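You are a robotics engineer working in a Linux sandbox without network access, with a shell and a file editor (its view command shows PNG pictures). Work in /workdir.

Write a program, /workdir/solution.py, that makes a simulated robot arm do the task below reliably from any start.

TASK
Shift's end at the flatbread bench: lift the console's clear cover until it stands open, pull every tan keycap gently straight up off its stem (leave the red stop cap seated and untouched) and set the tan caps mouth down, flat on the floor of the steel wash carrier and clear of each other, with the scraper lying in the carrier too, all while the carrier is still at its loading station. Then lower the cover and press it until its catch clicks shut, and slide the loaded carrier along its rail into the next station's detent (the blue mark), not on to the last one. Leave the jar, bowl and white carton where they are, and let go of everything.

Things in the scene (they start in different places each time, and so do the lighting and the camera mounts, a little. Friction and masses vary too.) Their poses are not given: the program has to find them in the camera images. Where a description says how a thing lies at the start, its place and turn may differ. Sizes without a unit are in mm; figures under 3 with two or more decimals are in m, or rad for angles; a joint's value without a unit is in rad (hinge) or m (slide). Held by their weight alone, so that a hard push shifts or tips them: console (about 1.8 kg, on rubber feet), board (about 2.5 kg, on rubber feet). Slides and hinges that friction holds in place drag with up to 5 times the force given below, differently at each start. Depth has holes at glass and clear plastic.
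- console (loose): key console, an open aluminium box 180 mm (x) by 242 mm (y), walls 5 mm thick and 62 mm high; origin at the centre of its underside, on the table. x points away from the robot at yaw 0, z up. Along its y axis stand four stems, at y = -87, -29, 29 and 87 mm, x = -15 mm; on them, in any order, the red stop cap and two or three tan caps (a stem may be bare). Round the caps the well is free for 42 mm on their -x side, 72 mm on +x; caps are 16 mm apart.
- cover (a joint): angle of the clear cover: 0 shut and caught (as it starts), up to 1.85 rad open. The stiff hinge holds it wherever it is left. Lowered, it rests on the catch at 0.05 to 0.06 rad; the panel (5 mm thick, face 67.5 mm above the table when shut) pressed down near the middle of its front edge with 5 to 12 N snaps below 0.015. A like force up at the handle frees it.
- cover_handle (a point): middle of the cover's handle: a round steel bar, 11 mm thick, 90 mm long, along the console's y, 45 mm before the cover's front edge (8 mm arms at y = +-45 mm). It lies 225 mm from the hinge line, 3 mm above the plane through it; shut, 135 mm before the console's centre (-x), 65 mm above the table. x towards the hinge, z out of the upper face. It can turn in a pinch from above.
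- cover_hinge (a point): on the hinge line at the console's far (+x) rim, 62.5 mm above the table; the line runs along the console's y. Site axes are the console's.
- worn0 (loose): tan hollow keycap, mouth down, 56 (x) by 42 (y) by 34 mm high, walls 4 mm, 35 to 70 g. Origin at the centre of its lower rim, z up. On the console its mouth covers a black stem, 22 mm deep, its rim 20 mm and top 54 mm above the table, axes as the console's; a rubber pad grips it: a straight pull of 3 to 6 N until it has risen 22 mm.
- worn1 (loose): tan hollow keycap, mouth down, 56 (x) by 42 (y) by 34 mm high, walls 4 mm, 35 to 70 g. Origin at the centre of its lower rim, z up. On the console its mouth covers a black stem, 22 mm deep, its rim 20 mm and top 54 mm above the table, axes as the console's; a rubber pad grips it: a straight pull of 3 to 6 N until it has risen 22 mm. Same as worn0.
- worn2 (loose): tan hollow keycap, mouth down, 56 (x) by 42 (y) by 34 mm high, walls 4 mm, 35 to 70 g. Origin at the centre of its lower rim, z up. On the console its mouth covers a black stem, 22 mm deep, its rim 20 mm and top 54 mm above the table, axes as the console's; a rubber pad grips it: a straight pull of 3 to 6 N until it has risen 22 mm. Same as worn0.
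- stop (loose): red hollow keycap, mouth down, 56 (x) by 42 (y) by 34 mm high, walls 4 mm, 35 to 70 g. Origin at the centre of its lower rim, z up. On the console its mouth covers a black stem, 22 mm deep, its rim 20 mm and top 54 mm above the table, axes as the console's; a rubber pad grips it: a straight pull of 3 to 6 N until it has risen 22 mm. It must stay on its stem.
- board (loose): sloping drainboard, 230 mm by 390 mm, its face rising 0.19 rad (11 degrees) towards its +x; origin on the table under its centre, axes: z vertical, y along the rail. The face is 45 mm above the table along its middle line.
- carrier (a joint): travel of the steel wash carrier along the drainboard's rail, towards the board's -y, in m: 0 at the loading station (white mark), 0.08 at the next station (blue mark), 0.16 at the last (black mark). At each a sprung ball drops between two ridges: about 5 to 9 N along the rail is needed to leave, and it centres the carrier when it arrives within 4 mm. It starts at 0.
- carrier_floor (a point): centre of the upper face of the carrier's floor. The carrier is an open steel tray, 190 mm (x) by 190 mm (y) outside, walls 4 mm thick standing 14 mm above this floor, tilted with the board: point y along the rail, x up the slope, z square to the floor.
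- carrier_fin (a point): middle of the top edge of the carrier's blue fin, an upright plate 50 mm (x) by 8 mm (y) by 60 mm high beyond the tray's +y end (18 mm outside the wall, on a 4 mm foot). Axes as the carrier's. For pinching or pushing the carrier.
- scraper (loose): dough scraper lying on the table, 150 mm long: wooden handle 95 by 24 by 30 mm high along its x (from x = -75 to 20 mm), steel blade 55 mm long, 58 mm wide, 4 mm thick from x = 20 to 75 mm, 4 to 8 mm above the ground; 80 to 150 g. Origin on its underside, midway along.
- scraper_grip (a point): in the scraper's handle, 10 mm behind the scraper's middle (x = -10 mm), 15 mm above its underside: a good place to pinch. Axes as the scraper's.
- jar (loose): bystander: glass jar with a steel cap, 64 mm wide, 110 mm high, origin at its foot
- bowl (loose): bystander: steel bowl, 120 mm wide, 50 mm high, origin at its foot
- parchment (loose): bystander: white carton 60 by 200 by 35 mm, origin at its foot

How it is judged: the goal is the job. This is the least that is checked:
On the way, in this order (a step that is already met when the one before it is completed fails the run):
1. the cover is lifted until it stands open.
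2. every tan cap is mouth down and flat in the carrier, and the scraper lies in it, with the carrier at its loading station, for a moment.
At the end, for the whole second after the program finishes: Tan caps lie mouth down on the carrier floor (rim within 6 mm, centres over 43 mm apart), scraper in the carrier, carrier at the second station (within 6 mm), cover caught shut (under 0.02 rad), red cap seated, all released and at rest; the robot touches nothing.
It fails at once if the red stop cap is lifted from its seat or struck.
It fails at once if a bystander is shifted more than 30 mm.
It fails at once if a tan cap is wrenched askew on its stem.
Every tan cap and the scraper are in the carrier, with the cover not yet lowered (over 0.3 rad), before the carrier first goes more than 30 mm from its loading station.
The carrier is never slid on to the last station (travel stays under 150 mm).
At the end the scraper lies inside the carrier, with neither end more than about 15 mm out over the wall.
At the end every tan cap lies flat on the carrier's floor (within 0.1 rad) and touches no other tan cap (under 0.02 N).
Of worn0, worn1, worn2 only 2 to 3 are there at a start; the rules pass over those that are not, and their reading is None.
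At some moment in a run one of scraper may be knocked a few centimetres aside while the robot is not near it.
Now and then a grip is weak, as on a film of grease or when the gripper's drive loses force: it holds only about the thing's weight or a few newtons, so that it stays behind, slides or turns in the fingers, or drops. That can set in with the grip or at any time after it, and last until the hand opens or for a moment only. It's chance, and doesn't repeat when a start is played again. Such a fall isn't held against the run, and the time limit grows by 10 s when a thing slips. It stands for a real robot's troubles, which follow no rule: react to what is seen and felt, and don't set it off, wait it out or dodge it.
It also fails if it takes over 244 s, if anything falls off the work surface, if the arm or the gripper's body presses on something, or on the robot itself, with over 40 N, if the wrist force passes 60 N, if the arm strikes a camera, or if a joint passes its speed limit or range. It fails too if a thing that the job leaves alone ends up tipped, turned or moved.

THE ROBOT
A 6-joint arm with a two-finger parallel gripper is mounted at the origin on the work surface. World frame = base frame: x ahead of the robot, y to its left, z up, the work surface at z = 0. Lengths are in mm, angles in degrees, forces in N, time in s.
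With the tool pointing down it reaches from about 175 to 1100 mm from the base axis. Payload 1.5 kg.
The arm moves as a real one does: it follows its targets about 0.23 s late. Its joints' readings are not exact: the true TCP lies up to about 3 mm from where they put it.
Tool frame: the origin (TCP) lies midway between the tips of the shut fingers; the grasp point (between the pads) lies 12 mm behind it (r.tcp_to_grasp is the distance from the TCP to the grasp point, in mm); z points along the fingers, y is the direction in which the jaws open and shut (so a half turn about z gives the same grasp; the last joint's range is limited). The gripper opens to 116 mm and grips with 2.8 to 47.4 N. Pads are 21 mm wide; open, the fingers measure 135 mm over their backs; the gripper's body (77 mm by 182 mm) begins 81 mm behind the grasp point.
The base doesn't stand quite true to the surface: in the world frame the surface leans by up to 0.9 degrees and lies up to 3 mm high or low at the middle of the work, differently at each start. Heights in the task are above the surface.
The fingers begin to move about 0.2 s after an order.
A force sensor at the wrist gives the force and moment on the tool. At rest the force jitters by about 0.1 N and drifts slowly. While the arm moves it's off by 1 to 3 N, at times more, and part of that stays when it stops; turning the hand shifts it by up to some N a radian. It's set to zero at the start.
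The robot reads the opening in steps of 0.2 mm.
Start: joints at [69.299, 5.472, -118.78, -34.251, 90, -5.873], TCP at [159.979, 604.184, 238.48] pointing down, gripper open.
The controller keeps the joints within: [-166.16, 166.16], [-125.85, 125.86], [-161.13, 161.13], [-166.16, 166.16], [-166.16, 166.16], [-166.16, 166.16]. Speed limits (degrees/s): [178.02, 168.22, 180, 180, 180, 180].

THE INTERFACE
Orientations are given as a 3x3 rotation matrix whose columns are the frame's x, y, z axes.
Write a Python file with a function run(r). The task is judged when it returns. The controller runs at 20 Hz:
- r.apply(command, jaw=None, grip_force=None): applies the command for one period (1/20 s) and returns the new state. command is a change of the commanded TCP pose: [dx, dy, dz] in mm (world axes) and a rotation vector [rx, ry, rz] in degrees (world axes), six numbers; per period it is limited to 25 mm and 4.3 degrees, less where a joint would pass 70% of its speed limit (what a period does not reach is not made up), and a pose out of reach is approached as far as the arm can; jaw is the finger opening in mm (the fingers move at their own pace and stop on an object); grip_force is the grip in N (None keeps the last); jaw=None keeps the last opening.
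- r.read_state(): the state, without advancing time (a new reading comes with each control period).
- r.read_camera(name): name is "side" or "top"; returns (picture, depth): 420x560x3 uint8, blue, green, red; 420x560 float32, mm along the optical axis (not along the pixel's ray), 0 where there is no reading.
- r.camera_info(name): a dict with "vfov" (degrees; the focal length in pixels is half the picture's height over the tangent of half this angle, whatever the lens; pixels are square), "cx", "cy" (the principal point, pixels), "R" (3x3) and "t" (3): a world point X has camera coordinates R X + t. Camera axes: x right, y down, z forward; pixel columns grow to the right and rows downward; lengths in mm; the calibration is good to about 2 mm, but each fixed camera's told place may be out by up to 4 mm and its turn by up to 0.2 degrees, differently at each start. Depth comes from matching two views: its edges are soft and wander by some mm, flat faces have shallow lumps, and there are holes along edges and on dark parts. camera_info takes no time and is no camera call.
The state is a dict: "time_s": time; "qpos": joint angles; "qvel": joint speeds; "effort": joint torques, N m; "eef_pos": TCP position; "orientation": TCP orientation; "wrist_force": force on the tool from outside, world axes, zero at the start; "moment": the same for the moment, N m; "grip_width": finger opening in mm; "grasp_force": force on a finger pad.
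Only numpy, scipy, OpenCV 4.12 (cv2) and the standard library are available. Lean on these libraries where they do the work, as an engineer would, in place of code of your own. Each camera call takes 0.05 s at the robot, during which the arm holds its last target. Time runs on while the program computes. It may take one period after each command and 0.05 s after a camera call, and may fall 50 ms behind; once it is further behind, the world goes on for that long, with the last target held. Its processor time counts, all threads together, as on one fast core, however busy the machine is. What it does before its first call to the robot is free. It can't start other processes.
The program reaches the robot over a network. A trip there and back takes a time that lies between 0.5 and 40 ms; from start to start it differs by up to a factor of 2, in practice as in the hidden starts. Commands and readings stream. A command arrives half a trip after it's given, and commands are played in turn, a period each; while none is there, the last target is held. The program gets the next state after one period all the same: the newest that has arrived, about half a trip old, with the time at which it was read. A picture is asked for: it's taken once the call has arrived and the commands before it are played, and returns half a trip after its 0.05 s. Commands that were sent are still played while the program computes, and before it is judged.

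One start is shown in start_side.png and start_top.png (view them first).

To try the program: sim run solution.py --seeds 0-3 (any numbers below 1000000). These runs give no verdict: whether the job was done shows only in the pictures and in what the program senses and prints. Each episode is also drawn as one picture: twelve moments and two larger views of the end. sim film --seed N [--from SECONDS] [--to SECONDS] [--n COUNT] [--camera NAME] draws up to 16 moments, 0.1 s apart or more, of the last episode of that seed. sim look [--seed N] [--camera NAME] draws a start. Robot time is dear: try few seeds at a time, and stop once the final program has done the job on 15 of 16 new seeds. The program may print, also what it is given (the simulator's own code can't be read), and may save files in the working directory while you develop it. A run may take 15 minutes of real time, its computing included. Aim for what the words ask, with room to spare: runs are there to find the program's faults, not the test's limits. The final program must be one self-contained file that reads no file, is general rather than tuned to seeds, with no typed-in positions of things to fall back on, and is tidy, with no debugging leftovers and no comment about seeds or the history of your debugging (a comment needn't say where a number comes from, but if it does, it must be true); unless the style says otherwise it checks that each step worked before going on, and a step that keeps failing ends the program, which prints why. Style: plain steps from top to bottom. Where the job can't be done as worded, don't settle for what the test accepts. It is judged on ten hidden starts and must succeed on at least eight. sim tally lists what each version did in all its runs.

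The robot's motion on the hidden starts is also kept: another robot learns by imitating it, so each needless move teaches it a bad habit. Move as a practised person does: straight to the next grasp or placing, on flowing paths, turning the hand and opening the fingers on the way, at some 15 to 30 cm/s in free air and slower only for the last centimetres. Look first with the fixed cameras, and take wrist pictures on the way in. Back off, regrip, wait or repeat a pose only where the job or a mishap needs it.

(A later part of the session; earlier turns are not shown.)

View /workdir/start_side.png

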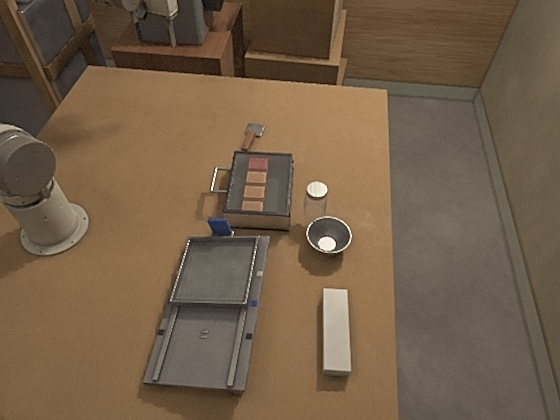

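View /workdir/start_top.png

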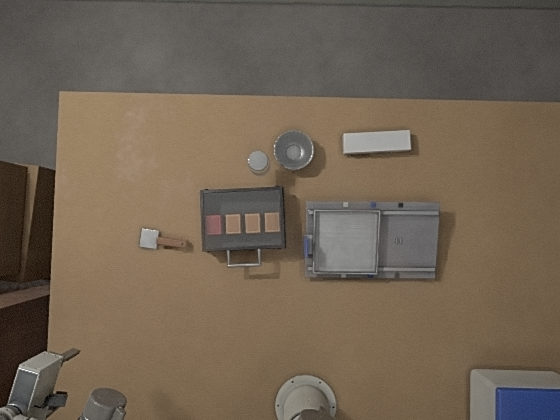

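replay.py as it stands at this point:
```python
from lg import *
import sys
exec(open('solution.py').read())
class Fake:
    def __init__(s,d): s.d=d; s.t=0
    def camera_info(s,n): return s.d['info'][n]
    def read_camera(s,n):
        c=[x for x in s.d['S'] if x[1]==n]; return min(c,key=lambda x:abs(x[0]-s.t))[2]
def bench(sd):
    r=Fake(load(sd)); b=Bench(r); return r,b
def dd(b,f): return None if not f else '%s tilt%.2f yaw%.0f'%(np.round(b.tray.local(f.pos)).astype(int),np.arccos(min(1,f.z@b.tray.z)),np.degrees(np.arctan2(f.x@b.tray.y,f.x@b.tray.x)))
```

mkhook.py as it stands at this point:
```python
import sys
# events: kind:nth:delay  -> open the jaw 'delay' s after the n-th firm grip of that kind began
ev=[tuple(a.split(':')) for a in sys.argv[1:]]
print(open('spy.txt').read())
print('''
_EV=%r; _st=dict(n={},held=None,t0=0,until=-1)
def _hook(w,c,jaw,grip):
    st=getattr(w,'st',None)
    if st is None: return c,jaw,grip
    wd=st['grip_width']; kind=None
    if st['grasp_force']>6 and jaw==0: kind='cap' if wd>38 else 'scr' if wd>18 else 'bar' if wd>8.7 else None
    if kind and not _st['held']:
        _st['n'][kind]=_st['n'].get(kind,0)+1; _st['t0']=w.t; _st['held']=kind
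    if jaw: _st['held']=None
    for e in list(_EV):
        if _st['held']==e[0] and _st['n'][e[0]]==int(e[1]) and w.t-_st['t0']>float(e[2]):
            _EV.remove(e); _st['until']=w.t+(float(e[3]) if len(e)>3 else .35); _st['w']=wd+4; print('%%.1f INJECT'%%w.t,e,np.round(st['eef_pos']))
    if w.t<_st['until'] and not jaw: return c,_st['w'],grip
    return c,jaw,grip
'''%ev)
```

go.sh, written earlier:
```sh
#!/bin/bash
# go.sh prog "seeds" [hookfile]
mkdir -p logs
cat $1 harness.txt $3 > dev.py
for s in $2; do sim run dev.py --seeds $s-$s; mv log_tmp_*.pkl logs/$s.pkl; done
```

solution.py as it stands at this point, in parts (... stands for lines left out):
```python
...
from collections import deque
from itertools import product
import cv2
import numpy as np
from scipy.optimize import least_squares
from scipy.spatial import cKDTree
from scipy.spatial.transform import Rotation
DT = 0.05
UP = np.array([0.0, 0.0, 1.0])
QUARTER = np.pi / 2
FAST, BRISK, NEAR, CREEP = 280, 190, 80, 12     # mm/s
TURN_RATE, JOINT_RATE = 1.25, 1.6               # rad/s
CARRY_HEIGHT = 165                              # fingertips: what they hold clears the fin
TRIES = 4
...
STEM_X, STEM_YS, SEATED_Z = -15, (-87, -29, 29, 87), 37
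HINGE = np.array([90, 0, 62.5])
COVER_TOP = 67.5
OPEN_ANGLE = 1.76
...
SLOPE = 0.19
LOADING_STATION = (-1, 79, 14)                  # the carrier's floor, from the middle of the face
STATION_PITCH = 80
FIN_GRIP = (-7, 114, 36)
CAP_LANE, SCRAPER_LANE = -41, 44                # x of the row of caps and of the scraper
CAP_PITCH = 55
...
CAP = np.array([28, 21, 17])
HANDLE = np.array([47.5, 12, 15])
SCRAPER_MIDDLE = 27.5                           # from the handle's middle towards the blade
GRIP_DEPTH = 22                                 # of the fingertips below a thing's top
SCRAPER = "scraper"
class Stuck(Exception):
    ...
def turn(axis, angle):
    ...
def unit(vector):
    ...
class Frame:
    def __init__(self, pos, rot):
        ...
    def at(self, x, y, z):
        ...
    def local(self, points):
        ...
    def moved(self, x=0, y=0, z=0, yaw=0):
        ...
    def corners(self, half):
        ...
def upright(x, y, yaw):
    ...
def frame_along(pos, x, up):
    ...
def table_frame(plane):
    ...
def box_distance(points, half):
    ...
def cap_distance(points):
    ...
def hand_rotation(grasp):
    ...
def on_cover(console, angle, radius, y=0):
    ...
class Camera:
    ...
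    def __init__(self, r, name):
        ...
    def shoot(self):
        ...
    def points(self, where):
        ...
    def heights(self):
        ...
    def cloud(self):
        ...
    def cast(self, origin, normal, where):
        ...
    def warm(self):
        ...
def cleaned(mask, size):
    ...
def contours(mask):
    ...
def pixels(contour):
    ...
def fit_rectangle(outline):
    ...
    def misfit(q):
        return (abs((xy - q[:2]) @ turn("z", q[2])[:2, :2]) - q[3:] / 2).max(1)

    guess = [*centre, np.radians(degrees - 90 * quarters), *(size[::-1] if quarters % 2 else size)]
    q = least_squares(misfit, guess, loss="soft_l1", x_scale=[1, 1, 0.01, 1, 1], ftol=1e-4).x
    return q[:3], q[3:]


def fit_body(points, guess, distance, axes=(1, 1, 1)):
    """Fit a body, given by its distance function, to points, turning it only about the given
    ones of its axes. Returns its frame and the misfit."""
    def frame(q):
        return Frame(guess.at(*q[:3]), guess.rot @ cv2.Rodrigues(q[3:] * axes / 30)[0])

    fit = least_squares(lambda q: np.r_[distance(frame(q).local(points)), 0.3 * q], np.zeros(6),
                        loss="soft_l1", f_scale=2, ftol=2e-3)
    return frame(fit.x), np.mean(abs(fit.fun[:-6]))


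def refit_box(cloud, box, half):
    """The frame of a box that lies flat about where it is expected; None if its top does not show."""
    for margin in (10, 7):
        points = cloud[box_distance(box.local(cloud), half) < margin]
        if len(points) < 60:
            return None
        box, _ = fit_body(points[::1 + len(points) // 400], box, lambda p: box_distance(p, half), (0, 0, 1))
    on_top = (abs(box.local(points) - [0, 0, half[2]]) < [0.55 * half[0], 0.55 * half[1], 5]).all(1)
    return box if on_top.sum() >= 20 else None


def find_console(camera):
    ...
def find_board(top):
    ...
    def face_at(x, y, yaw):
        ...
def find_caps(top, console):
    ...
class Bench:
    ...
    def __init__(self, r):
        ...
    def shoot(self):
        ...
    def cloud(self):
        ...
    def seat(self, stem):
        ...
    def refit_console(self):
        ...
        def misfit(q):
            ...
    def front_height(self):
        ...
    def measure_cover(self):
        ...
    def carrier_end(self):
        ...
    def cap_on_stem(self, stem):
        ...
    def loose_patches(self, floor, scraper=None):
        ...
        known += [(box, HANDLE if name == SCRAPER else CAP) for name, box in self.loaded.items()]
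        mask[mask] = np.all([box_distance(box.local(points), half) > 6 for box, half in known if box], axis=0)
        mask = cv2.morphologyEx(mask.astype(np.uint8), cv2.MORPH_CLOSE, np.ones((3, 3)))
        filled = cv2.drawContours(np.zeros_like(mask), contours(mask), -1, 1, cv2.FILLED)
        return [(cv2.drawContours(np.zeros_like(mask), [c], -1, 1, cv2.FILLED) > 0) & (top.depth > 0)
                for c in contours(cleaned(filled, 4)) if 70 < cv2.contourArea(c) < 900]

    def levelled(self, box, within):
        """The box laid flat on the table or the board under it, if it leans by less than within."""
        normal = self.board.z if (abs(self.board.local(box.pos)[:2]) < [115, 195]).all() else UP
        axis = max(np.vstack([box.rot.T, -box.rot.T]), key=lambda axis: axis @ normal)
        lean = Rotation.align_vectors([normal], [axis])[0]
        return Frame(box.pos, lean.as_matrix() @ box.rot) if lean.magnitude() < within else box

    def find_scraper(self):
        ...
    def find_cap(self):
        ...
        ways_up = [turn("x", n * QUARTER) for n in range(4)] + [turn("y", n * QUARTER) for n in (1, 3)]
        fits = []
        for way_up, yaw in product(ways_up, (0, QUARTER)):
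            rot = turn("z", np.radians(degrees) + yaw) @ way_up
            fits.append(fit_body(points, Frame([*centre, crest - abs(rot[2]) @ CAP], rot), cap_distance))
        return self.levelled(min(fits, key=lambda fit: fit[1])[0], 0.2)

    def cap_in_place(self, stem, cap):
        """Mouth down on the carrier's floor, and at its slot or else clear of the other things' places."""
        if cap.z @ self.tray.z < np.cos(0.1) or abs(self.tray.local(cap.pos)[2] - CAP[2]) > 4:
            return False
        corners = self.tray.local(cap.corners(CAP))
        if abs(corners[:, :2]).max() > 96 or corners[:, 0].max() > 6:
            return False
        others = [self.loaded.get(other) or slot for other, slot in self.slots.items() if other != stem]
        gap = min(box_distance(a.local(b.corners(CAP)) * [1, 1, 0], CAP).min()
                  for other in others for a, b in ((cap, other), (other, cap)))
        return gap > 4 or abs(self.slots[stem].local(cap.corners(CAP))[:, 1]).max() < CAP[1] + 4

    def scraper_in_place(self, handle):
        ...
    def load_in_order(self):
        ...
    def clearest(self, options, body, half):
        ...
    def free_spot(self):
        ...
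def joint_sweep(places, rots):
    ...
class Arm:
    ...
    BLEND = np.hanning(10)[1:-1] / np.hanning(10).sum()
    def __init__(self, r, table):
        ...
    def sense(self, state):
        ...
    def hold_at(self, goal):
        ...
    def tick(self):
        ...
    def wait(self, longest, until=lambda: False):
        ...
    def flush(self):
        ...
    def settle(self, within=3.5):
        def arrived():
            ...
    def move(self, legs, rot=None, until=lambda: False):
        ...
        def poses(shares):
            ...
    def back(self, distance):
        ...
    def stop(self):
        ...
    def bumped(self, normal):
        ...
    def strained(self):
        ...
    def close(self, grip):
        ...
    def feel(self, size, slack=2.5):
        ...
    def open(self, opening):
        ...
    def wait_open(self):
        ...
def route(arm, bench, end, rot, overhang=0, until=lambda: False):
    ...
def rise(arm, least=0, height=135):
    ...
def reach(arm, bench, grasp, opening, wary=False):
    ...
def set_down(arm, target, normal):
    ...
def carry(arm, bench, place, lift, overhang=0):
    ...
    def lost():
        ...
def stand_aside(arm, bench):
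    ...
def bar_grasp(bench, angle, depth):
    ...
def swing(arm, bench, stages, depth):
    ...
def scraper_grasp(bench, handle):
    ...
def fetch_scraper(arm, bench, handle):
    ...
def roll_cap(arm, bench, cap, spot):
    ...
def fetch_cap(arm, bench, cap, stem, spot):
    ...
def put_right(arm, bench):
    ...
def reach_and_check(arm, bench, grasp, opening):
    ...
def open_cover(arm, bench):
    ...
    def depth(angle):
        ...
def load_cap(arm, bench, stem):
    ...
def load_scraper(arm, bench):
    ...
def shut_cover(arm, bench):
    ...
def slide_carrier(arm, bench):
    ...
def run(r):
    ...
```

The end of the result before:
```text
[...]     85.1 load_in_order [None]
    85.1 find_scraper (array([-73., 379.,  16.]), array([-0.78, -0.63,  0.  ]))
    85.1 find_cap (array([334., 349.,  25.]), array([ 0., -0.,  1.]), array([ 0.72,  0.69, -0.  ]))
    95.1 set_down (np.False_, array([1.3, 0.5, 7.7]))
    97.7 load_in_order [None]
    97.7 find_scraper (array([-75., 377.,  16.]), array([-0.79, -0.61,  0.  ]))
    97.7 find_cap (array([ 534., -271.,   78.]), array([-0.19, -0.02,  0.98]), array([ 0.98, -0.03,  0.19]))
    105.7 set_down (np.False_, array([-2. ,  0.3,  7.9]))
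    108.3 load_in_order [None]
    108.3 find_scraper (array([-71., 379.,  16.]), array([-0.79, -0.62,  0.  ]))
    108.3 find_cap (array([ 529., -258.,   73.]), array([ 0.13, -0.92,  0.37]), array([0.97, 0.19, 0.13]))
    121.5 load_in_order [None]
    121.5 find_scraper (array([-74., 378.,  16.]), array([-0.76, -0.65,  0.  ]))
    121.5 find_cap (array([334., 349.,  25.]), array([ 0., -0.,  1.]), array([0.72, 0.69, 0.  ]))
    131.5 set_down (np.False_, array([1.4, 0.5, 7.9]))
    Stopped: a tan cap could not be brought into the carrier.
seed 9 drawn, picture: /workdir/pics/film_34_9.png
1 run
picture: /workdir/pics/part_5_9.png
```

```bash
cd /workdir; cp logs/9.pkl logs/roll9.pkl; cat > o4.py <<'E'
from replay import *
import replay
r,b=bench(sys.argv[1]); b.cover=1.75; b.console=b.console.moved(-3)
for y in sys.argv[2].split(','): b.seated.remove(int(y))
ims=[]
fb=replay.fit_body; log=[]
def spy(p,g,d,*a):
    o=fb(p,g,d,*a)
    if d is cap_distance: log.append((o,len(p)))
    return o
replay.fit_body=spy
def proj(cam,P):
    info=r.d['info'][cam.name]; T=table_frame(cam.plane); off=cam.eye-T.local(-info['R'].T@info['t'])
    C=((P-off)@T.rot.T+T.pos)@info['R'].T+info['t']; return C[...,:2]/C[...,2:]*210/np.tan(np.radians(info['vfov']/2))+[info['cx'],info['cy']]
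for t in map(float,sys.argv[3:]):
    r.t=t; b.shoot(); log.clear(); c=b.find_cap()
    print('t',t,log[0][1],c.pos,c.z)
    for (f,m),n in sorted(log,key=lambda x:x[0][1])[:6]: print('   %.2f'%m,f.pos,f.z,f.x,'low %.1f'%(f.pos[2]-abs(f.rot[2])@CAP))
    col=[]
    for cam in b.cameras:
        u,v=proj(cam,c.pos).astype(int); col.append(cv2.resize(cam.bgr[v-20:v+20,u-20:u+20],None,fx=5,fy=5,interpolation=cv2.INTER_CUBIC))
        h=cam.heights()[v-20:v+20,u-20:u+20]-c.pos[2]+30; col.append(cv2.resize(cv2.applyColorMap(np.clip(h*4,0,255).astype(np.uint8),cv2.COLORMAP_TURBO),None,fx=5,fy=5,interpolation=0))
    ims.append(np.vstack(col))
cv2.imwrite('pics/z.png',np.hstack(ims))
E
python3 o4.py roll9 -87 19.6 29.1 39 50.1 59.5 72.2 85.1 97.7 108.3
```

View /workdir/pics/z.png

```text
t 19.6 600 [198.39 435.73  20.05] [0. 0. 1.]
   1.75 [198.39 435.73  20.05] [0.08 0.15 0.99] [-0.89  0.46 -0.  ] low -0.3
   1.76 [197.96 435.92  19.98] [0.04 0.18 0.98] [-0.9   0.44 -0.04] low -1.6
   1.76 [203.31 437.1   20.23] [ 0.18 -0.03  0.98] [ 0.39  0.92 -0.04] low -1.4
   2.23 [200.58 437.45  19.53] [-0.77  0.25  0.59] [ 0.29  0.96 -0.03] low -8.4
   2.41 [197.98 433.57  19.66] [-0.47 -0.76  0.45] [-0.85  0.52 -0.01] low -7.1
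   2.59 [201.51 437.68  17.77] [ 0.81 -0.32 -0.5 ] [ 0.34  0.94 -0.06] low -10.6
t 29.1 588 [190.83 443.21  27.33] [-0.  0.  1.]
   1.82 [190.83 443.21  27.33] [ 0.06 -0.05  1.  ] [0.44 0.9  0.02] low 8.4
   1.92 [184.56 441.33  25.07] [-0.13  0.15  0.98] [-0.89  0.42 -0.18] low 1.6
   2.31 [186.02 439.82  20.8 ] [-0.72  0.4   0.57] [-0.56  0.15 -0.82] low -14.1
   2.34 [192.35 442.05  23.68] [ 0.87 -0.47 -0.16] [ 0.47  0.88 -0.03] low -0.6
   2.38 [190.5  442.7   24.83] [-0.85  0.4   0.34] [0.43 0.9  0.01] low -1.0
   2.45 [184.62 440.99  22.27] [ 0.22 -0.2  -0.95] [-0.87  0.39 -0.28] low -3.8
t 39.0 584 [180.26 450.53  18.95] [-0.24  0.09 -0.97]
   2.52 [180.26 450.53  18.95] [-0.24  0.09 -0.97] [ 0.39  0.92 -0.01] low -3.1
   2.53 [180.48 450.66  19.49] [-0.22  0.12 -0.97] [-0.42 -0.91 -0.02] low -2.6
   2.89 [179.62 449.29  23.05] [-0.51  0.11  0.85] [0.4  0.91 0.12] low -5.5
   3.11 [180.92 450.13  20.01] [ 0.35 -0.13  0.93] [ 0.39  0.92 -0.02] low -4.2
   3.21 [182.61 448.52  12.05] [-0.03  0.1   0.99] [ 0.42  0.9  -0.08] low -8.5
   3.23 [177.51 450.42  19.45] [-0.17 -0.18 -0.97] [-0.9   0.42  0.08] low -4.2
t 50.1 576 [342.92 339.14  21.37] [ 0. -0. -1.]
   2.00 [342.92 339.14  21.37] [ 0.04 -0.18 -0.98] [ 0.77  0.64 -0.09] low -1.2
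   2.05 [342.57 338.88  22.28] [ 0.17 -0.23 -0.96] [-0.73 -0.68  0.03] low -1.0
   2.56 [341.73 339.34  22.64] [-0.34  0.36  0.87] [0.74 0.68 0.  ] low -2.6
   2.57 [341.75 339.28  22.88] [-0.28  0.37  0.89] [ 0.76  0.65 -0.03] low -2.8
   2.76 [341.5  338.82  20.44] [-0.28 -0.2  -0.94] [-0.58  0.81  0.  ] low -2.9
   2.92 [341.86 339.28  20.64] [ 0.37 -0.33  0.87] [ 0.74  0.66 -0.07] low -6.3
t 59.5 445 [332.43 351.46  24.23] [-0.  0.  1.]
   1.44 [332.43 351.46  24.23] [-0.06  0.05  1.  ] [0.75 0.66 0.01] low 5.4
   1.54 [335.58 350.88  21.06] [ 0.63 -0.78 -0.03] [ 0.77  0.63 -0.09] low -2.9
   1.76 [333.97 352.04  21.04] [-0.62  0.77  0.13] [ 0.77  0.63 -0.06] low -3.7
   2.07 [331.37 347.95  15.27] [ 0.65 -0.75 -0.06] [0.19 0.09 0.98] low -17.4
   2.07 [330.92 348.54  15.91] [ 0.62 -0.77 -0.14] [-0.25 -0.03 -0.97] low -18.0
   2.15 [327.69 353.29  22.11] [-0.09  0.25  0.96] [-0.74  0.63 -0.23] low -3.6
t 72.2 814 [ 533.98 -270.87   74.53] [ 0.03 -0.91  0.4 ]
   1.80 [ 533.98 -270.87   74.53] [ 0.03 -0.91  0.4 ] [0.99 0.07 0.1 ] low 45.9
   1.81 [ 533.86 -270.72   74.56] [ 0.01 -0.91  0.42] [-0.99 -0.06 -0.1 ] low 45.7
   1.84 [ 533.58 -270.4    77.38] [-0.09  0.1   0.99] [1.   0.04 0.09] low 56.0
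   2.21 [ 534.1  -270.26   73.58] [-0.04  0.94 -0.34] [0.99 0.09 0.11] low 44.9
   2.21 [ 534.27 -269.3    73.4 ] [ 0.02  0.93 -0.37] [-0.99 -0.03 -0.13] low 44.2
   2.67 [ 533.85 -273.53   77.18] [-0.02 -0.04  1.  ] [-0.07  1.    0.03] low 58.7
t 85.1 484 [334.09 348.94  24.69] [ 0. -0.  1.]
   1.48 [334.09 348.94  24.69] [-0.02  0.03  1.  ] [ 0.72  0.69 -0.01] low 6.7
   1.73 [336.31 346.68  21.23] [ 0.69 -0.72 -0.01] [ 0.72  0.69 -0.05] low -1.3
   1.93 [335.11 347.58  21.64] [-0.69  0.72  0.08] [ 0.72  0.69 -0.07] low -2.4
   2.26 [329.93 346.72  23.52] [-0.08  0.25  0.96] [-0.81  0.54 -0.21] low -2.1
   2.27 [333.2  343.44  15.99] [ 0.69 -0.72  0.01] [0.16 0.17 0.97] low -16.5
   2.36 [335.19 347.97  20.96] [ 0.17 -0.23 -0.96] [ 0.72  0.7  -0.04] low -2.3
t 97.7 754 [ 533.8  -271.14   77.77] [-0.19 -0.02  0.98]
   1.70 [ 533.8  -271.14   77.77] [-0.12  0.07  0.99] [ 0.99 -0.03  0.12] low 56.1
   1.72 [ 534.21 -272.13   74.78] [ 0.01 -0.94  0.35] [0.99 0.06 0.14] low 45.6
   1.72 [ 533.73 -272.05   78.01] [-0.13  0.03  0.99] [ 0.99 -0.01  0.13] low 56.8
   1.72 [ 534.03 -271.77   74.68] [ 0.05 -0.92  0.39] [0.99 0.1  0.12] low 45.4
   1.73 [ 533.83 -272.21   77.93] [-0.12  0.04  0.99] [0.99 0.04 0.12] low 56.7
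   2.06 [ 534.32 -270.96   73.87] [-0.04  0.97 -0.26] [0.99 0.08 0.13] low 45.8
t 108.3 780 [ 528.6  -257.81   73.12] [ 0.13 -0.92  0.37]
   1.78 [ 528.6  -257.81   73.12] [ 0.13 -0.92  0.37] [0.97 0.19 0.13] low 43.8
   1.79 [ 527.41 -254.77   76.03] [-0.21  0.17  0.96] [0.96 0.2  0.18] low 50.4
   1.81 [ 527.87 -256.05   76.49] [-0.11  0.04  0.99] [0.99 0.1  0.11] low 55.5
   1.82 [ 528.53 -258.39   73.31] [ 0.19 -0.93  0.31] [0.96 0.24 0.13] low 44.6
   2.08 [ 528.24 -256.17   72.84] [-0.28  0.96 -0.05] [0.95 0.29 0.09] low 48.7
   2.09 [ 528.46 -255.91   72.62] [-0.25  0.96 -0.09] [0.96 0.26 0.08] low 47.8
```

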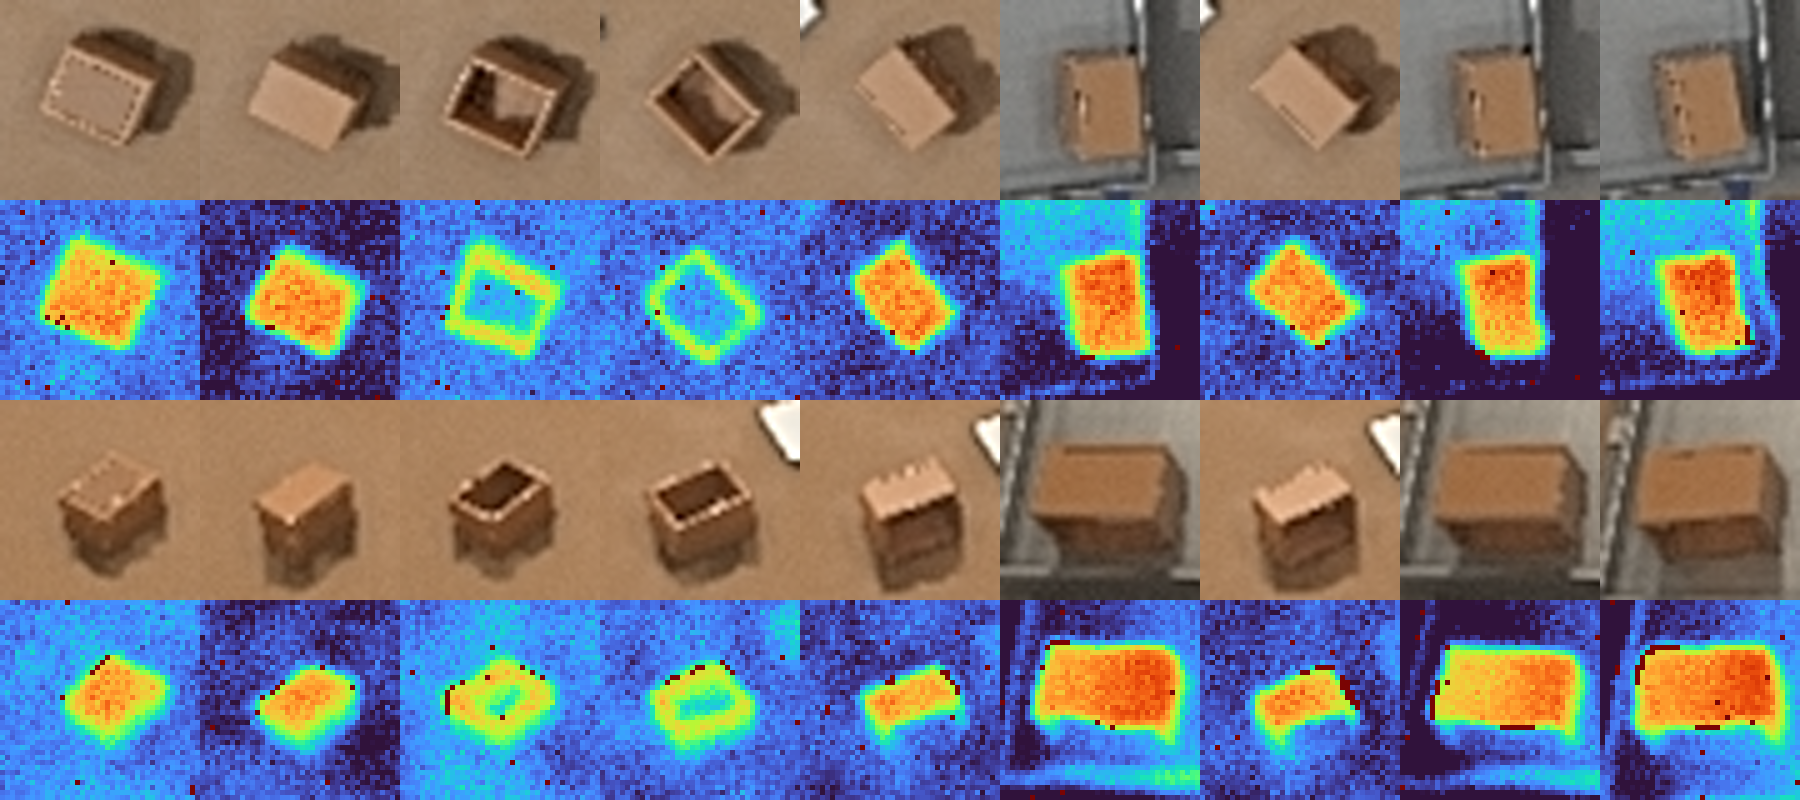

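```bash
cd /workdir; python3 - <<'E'
s=open('solution.py').read()
def rep(a,b):
    global s
    assert s.count(a)==1,(s.count(a),a); s=s.replace(a,b)
def between(a,b,new):
    global s
    i=s.index(a); j=s.index(b,i); s=s[:i]+new+s[j:]
between("def fit_body","def refit_box",'''def fit_body(points, guess, distance, free):
    """Fit a body, given by its distance function, to points. free flags which of the three shifts
    and three turns, in the guess's axes, are allowed. Returns the body's frame and the misfit."""
    free = np.flatnonzero(free)

    def frame(values):
        q = np.zeros(6)
        q[free] = values
        return Frame(guess.at(*q[:3]), guess.rot @ cv2.Rodrigues(q[3:] / 30)[0])

    fit = least_squares(lambda q: np.r_[distance(frame(q).local(points)), 0.3 * q], np.zeros(len(free)),
                        loss="soft_l1", f_scale=2, ftol=2e-3)
    return frame(fit.x), np.mean(abs(fit.fun[:len(points)]))


''')
rep("box_distance(p, half), (0, 0, 1))","box_distance(p, half), (1, 1, 1, 0, 0, 1))")
between("    def levelled","    def cap_in_place",'''    def surface_under(self, xy):
        """A frame on the carrier's floor, the board's face or the table, at the height seen round about."""
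        place = np.r_[xy, 45]
        on_tray, on_board = self.tray.local(place), self.board.local(place)
        if (abs(on_tray[:2]) < 95).all():
            surface = self.tray
        else:
            surface = self.board if (abs(on_board[:2]) < [115, 195]).all() else upright(0, 0, 0)
        spot = Frame(place - UP * surface.local(place)[2] / surface.z[2], surface.rot)
        x, y, z = spot.local(self.top.points((self.top.depth > 0) & (self.top.heights() < 110))).T
        around = z[(np.hypot(x, y) < 70) & (abs(z) < 7)]
        return spot.moved(z=np.median(around) if len(around) > 100 else 0)

    def find_scraper(self):
        """The frame of the scraper's handle, x towards the blade; None if it does not show."""
        top = self.top
        for patch in self.loose_patches(16):
            points = top.points(patch)
            crest = np.percentile(points[:, 2], 70)
            xy = top.cast(crest * UP, UP, patch)[:, :2]
            spread, axes = np.linalg.eigh(np.cov(xy.T))
            if not np.allclose(np.sqrt(12 * spread), (28, 92), atol=(12, 18)):
                continue
            yaw = np.arctan2(axes[1, 1], axes[0, 1])
            handle = upright(*xy.mean(0), yaw).moved(z=HANDLE[2])
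            if crest > 36:                              # not flat on the table
                handle, _ = fit_lying(points, self.surface_under(xy.mean(0)), yaw, crest, HANDLE[2],
                                      lambda p: box_distance(p, HANDLE), (1, 1, 1, 0, 1, 1))
            relief = top.heights() - self.ground
            low = (top.depth > 0) & (abs(relief) < 28)
            spots = handle.local(top.cast(handle.at(0, 0, -7), handle.z, low))[:, :2]
            ends = [relief[low][(abs(spots - [x, 0]) < [18, 20]).all(1)] for x in (78, -78)]
            ahead, behind = (np.median(end) if len(end) else 0 for end in ends)
            return handle.moved(yaw=0 if ahead > behind else np.pi)
        return None

    def find_cap(self):
        """The frame of a stray cap, whichever way up it lies, its mouth towards -z; None if none shows."""
        patches = self.loose_patches(10, None if self.loaded.get(SCRAPER) else self.find_scraper())
        if not patches:
            return None
        points, side = self.top.points(patches[0]), self.side.cloud()
        crest = np.percentile(points[:, 2], 85)
        centre, _, degrees = cv2.minAreaRect(points[points[:, 2] > crest - 14, :2].astype(np.float32))
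        surface = self.surface_under(centre)
        side = side[(surface.local(side)[:, 2] > 10) & (abs(side[:, 2] - crest + 10) < 35)]
        side = side[cKDTree(points[:, :2]).query(side[:, :2], distance_upper_bound=5)[0] < 5]
        points = np.vstack([points, side])
        ways_up = [turn("x", n * QUARTER) for n in range(4)] + [turn("y", n * QUARTER) for n in (1, 3)]
        fits = []
        for way_up, yaw in product(ways_up, np.radians([degrees, degrees + 90])):
            body, misfit = fit_lying(points, surface, yaw, crest, abs(way_up[2]) @ CAP,
                                     lambda p: cap_distance(p @ way_up), np.ones(6))
            fits.append((Frame(body.pos, body.rot @ way_up), misfit))
        cap = min(fits, key=lambda fit: fit[1])[0]
        return cap if self.mouth_end(cap) < 0 else Frame(cap.pos, cap.rot @ turn("x", np.pi))

    def mouth_end(self, cap):
        """Which end of its z the cap is open at, by whether a camera sees into the end that faces it best."""
        camera = max(self.cameras, key=lambda camera: abs(unit(camera.eye - cap.pos) @ cap.z))
        end = np.sign((camera.eye - cap.pos) @ cap.z)
        seen = camera.depth > 0
        face = camera.cast(cap.at(0, 0, end * CAP[2]), cap.z, seen)
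        middle = (abs(cap.local(face)[:, :2]) < [16, 9]).all(1)
        beyond = np.linalg.norm(camera.points(seen)[middle] - camera.eye, axis=1) - np.linalg.norm(
            face[middle] - camera.eye, axis=1)
        return end if middle.any() and np.median(beyond) > 9 else -end

''')
rep('''def refit_box(''','''def fit_lying(points, surface, yaw, crest, half_height, distance, free):
    """Fit a body that lies flat on the surface or, if that fits clearly worse, propped up on something."""
    heading = unit(np.cross(turn("z", yaw)[:, 1], surface.z))
    level = frame_along(surface.pos, heading, surface.z)
    flat = fit_body(points, level.moved(z=half_height), distance, (1, 1, 0, 0, 0, 1))
    propped, misfit = fit_body(points, level.moved(z=crest - surface.pos[2] - half_height), distance, free)
    return flat if flat[1] < misfit + 0.9 else (propped, misfit + 0.9)


def refit_box(''')
open('solution.py','w').write(s)
s=open('o4.py').read()
s=s.replace("fb=replay.fit_body","fb=replay.fit_lying").replace('''def spy(p,g,d,*a):
    o=fb(p,g,d,*a)
    if d is cap_distance: log.append((o,len(p)))''','''def spy(p,*a):
    o=fb(p,*a)
    if a[-1][3]: log.append((o,len(p),a[3]))''').replace("replay.fit_body=spy","replay.fit_lying=spy").replace("for (f,m),n in sorted(log,key=lambda x:x[0][1])[:6]: print('   %.2f'%m,f.pos,f.z,f.x,'low %.1f'%(f.pos[2]-abs(f.rot[2])@CAP))","print('   ',['%.2f h%d tilt%.2f'%(m,h,np.arccos(min(1,f.z[2]))) for (f,m),n,h in sorted(log,key=lambda x:x[0][1])[:5]])")
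open('o4.py','w').write(s)
E
python3 o4.py roll9 -87 19.6 29.1 39 50.1 59.5 72.2 85.1 97.7 108.3; python3 o4.py 8 29 17.4 30.1
```

```text
t 19.6 600 [203.97 436.39  16.65] [0. 0. 1.]
    ['2.30 h17 tilt0.00', '2.35 h17 tilt0.00', '2.66 h28 tilt1.53', '2.91 h17 tilt0.00', '2.98 h17 tilt0.00']
t 29.1 588 [192.8  441.39  20.83] [ 0.87 -0.49  0.  ]
    ['2.63 h21 tilt0.00', '2.72 h17 tilt0.07', '2.82 h17 tilt0.20', '2.84 h21 tilt0.00', '3.21 h28 tilt0.62']
t 39.0 584 [181.47 450.33  16.44] [ 0. -0. -1.]
    ['2.75 h17 tilt0.00', '3.30 h17 tilt0.00', '3.43 h28 tilt1.55', '3.44 h17 tilt0.00', '3.66 h17 tilt0.00']
t 50.1 576 [342.64 338.85  17.38] [ 0. -0. -1.]
    ['2.27 h17 tilt0.00', '2.95 h28 tilt1.60', '3.11 h17 tilt0.00', '3.15 h17 tilt0.00', '3.32 h21 tilt0.00']
t 59.5 445 [333.95 349.37  20.2 ] [-0.62  0.78  0.  ]
    ['1.59 h21 tilt0.00', '1.60 h21 tilt0.00', '1.87 h21 tilt0.00', '1.87 h21 tilt0.00', '2.34 h17 tilt0.07']
t 72.2 806 [ 533.61 -269.25   72.06] [-0.2   0.98 -0.02]
    ['2.30 h21 tilt0.19', '2.30 h21 tilt0.19', '2.42 h21 tilt0.19', '2.42 h21 tilt0.19', '2.73 h17 tilt0.18']
t 85.1 484 [336.19 346.57  20.78] [-0.69  0.73  0.  ]
    ['1.75 h21 tilt0.00', '1.75 h21 tilt0.00', '2.01 h21 tilt0.00', '2.01 h21 tilt0.00', '2.38 h17 tilt0.04']
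t 97.7 749 [ 534.1  -270.87   71.82] [-0.16  0.99 -0.01]
    ['2.24 h21 tilt0.19', '2.24 h21 tilt0.19', '2.36 h21 tilt0.19', '2.37 h21 tilt0.19', '2.62 h17 tilt0.16']
t 108.3 776 [ 528.51 -257.     71.48] [-0.22  0.97 -0.03]
    ['1.99 h21 tilt0.19', '1.99 h21 tilt0.19', '2.15 h21 tilt0.19', '2.18 h21 tilt0.19', '2.69 h28 tilt1.40']
Traceback (most recent call last):
  File "/workdir/o4.py", line 4, in <module>
    for y in sys.argv[2].split(','): b.seated.remove(int(y))
                                     ~~~~~~~~~~~~~~~^^^^^^^^
ValueError: list.remove(x): x not in list
```

```bash
cd /workdir; python3 - <<'E'
s=open('solution.py').read()
def rep(a,b):
    global s
    assert s.count(a)==1,(s.count(a),a); s=s.replace(a,b)
rep('''        centre, _, degrees = cv2.minAreaRect(points[points[:, 2] > crest - 14, :2].astype(np.float32))
''','''        centre, size, degrees = cv2.minAreaRect(points[points[:, 2] > crest - 14, :2].astype(np.float32))
        yaw = np.radians(degrees) + QUARTER * (size[1] > size[0])
''')
rep('''        ways_up = [turn("x", n * QUARTER) for n in range(4)] + [turn("y", n * QUARTER) for n in (1, 3)]
        fits = []
        for way_up, yaw in product(ways_up, np.radians([degrees, degrees + 90])):
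''','''        ways_up = [turn("x", n * QUARTER) for n in range(4)]        # all with the longest level edge along x
        ways_up += [turn("z", QUARTER) @ turn("y", n * QUARTER) for n in (1, 3)]
        fits = []
        for way_up in ways_up:
''')
rep("misfit + 0.9 else (propped, misfit + 0.9)","misfit + 1.2 else (propped, misfit + 1.2)")
open('solution.py','w').write(s)
E
python3 o4.py roll9 -87 19.6 29.1 39 50.1 59.5 72.2 ; python3 o4.py 8 -29 17.4 30.1
sed -i 's/range(2):/range(1):/; s/now mouth up/now on its side/' h.txt;  ./go.sh solution.py 10 h.txt
python3 mkhook.py bar:1:0.5:0.9 cap:1:0.2:0.9 cap:2:2.3 bar:3:0.3:3 > h2.txt; ./go.sh solution.py 11 h2.txt
```

```text
t 19.6 600 [203.97 436.39  16.65] [0. 0. 1.]
    ['2.30 h17 tilt0.00', '2.96 h28 tilt1.53', '2.98 h17 tilt0.00', '3.40 h21 tilt0.00', '3.43 h21 tilt0.63']
t 29.1 588 [192.8  441.39  20.83] [ 0.87 -0.49  0.  ]
    ['2.63 h21 tilt0.00', '2.84 h21 tilt0.00', '3.02 h17 tilt0.07', '3.51 h28 tilt0.62', '3.69 h28 tilt0.57']
t 39.0 584 [181.47 450.33  16.44] [ 0. -0. -1.]
    ['2.75 h17 tilt0.00', '3.30 h17 tilt0.00', '3.80 h21 tilt0.00', '4.05 h21 tilt0.00', '4.24 h28 tilt0.00']
t 50.1 576 [342.64 338.85  17.38] [ 0. -0. -1.]
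    ['2.27 h17 tilt0.00', '3.11 h17 tilt0.00', '3.32 h21 tilt0.00', '3.43 h21 tilt0.00', '3.86 h28 tilt0.00']
t 59.5 445 [334.35 349.71  20.2 ] [-0.63  0.78 -0.  ]
    ['1.60 h21 tilt0.00', '1.87 h21 tilt0.00', '2.64 h17 tilt0.07', '3.27 h28 tilt0.22', '3.40 h28 tilt0.26']
t 72.2 806 [ 533.64 -269.29   72.07] [-0.19  0.98 -0.02]
    ['2.30 h21 tilt0.19', '2.42 h21 tilt0.19', '3.03 h17 tilt0.18', '3.80 h28 tilt0.53', '4.16 h17 tilt0.22']
t 17.4 808 [459.53 -86.86  29.6 ] [-0.1   0.34  0.93]
    ['3.25 h17 tilt0.37', '3.60 h21 tilt0.41', '3.63 h21 tilt0.41', '3.94 h17 tilt0.41', '4.25 h28 tilt0.64']
t 30.1 541 [345.55 490.44  16.93] [0. 0. 1.]
    ['1.49 h17 tilt0.00', '2.54 h17 tilt0.00', '2.61 h21 tilt0.00', '2.83 h21 tilt0.00', '3.89 h28 tilt0.16']
seed 10: ran (58.8 s, 0.68 s of it while the program computed)
  peaks (forces smoothed over 0.04 s; joint_speed as a share of its limit): {'wrist_N': 29.0, 'joint_speed': 0.46}
  printed:
    8.3 measure_cover 1.768
    18.7 find_scraper (array([-133.,  196.,   15.]), array([0.53, 0.85, 0.  ]))
    18.7 find_cap (array([202., 440.,  17.]), array([0., 0., 1.]), array([0.38, 0.93, 0.  ]))
    25.6 set_down (np.False_, array([-0.5,  0.7,  5.9]))
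    --- now on its side
    28.0 load_in_order [None]
    28.0 find_scraper (array([-133.,  193.,   15.]), array([0.56, 0.83, 0.  ]))
    28.0 find_cap (array([198., 447.,  22.]), array([ 0.93, -0.36,  0.  ]), array([0.36, 0.93, 0.  ]))
    38.9 load_in_order [None]
    38.9 find_scraper (array([-133.,  194.,   15.]), array([0.53, 0.85, 0.  ]))
    38.9 find_cap (array([556., 285.,  29.]), array([-0.85, -0.02,  0.52]), array([-0.51, -0.14, -0.85]))
    38.9 clearest (np.int64(50), np.True_)
    44.8 load_in_order [None]
    44.8 find_scraper (array([-134.,  195.,   15.]), array([0.55, 0.83, 0.  ]))
    44.8 find_cap (array([566., 287.,  36.]), array([ 0.02, -0.1 ,  0.99]), array([0.2 , 0.97, 0.09]))
    44.8 clearest (np.int64(66), np.True_)
    True
    Stopped: test over.
seed 10 drawn, picture: /workdir/pics/film_35_10.png
1 run
seed 11: stopped at 26.15 s: the force at the wrist passed 60 N (26.15 s)
  peaks (forces smoothed over 0.04 s; joint_speed as a share of its limit): {'wrist_N': 61.72, 'joint_speed': 0.22}
  printed:
    4.8 INJECT ('bar', '1', '0.5', '0.9') [432. 122.  39.]
    6.1 measure_cover 0.034
    The cover stayed at 0.03 rad: taking the handle again.
    14.8 measure_cover 1.755
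    18.6 INJECT ('cap', '1', '0.2', '0.9') [539.  22.  31.]
    A cap slipped: looking for it.
    20.4 cap_on_stem 2.598879499047243
    20.4 cap_on_stem 2.598879499047243
    25.5 INJECT ('cap', '2', '2.3') [ 444. -209.  160.]
seed 11 drawn, picture: /workdir/pics/film_36_11.png
1 run
```

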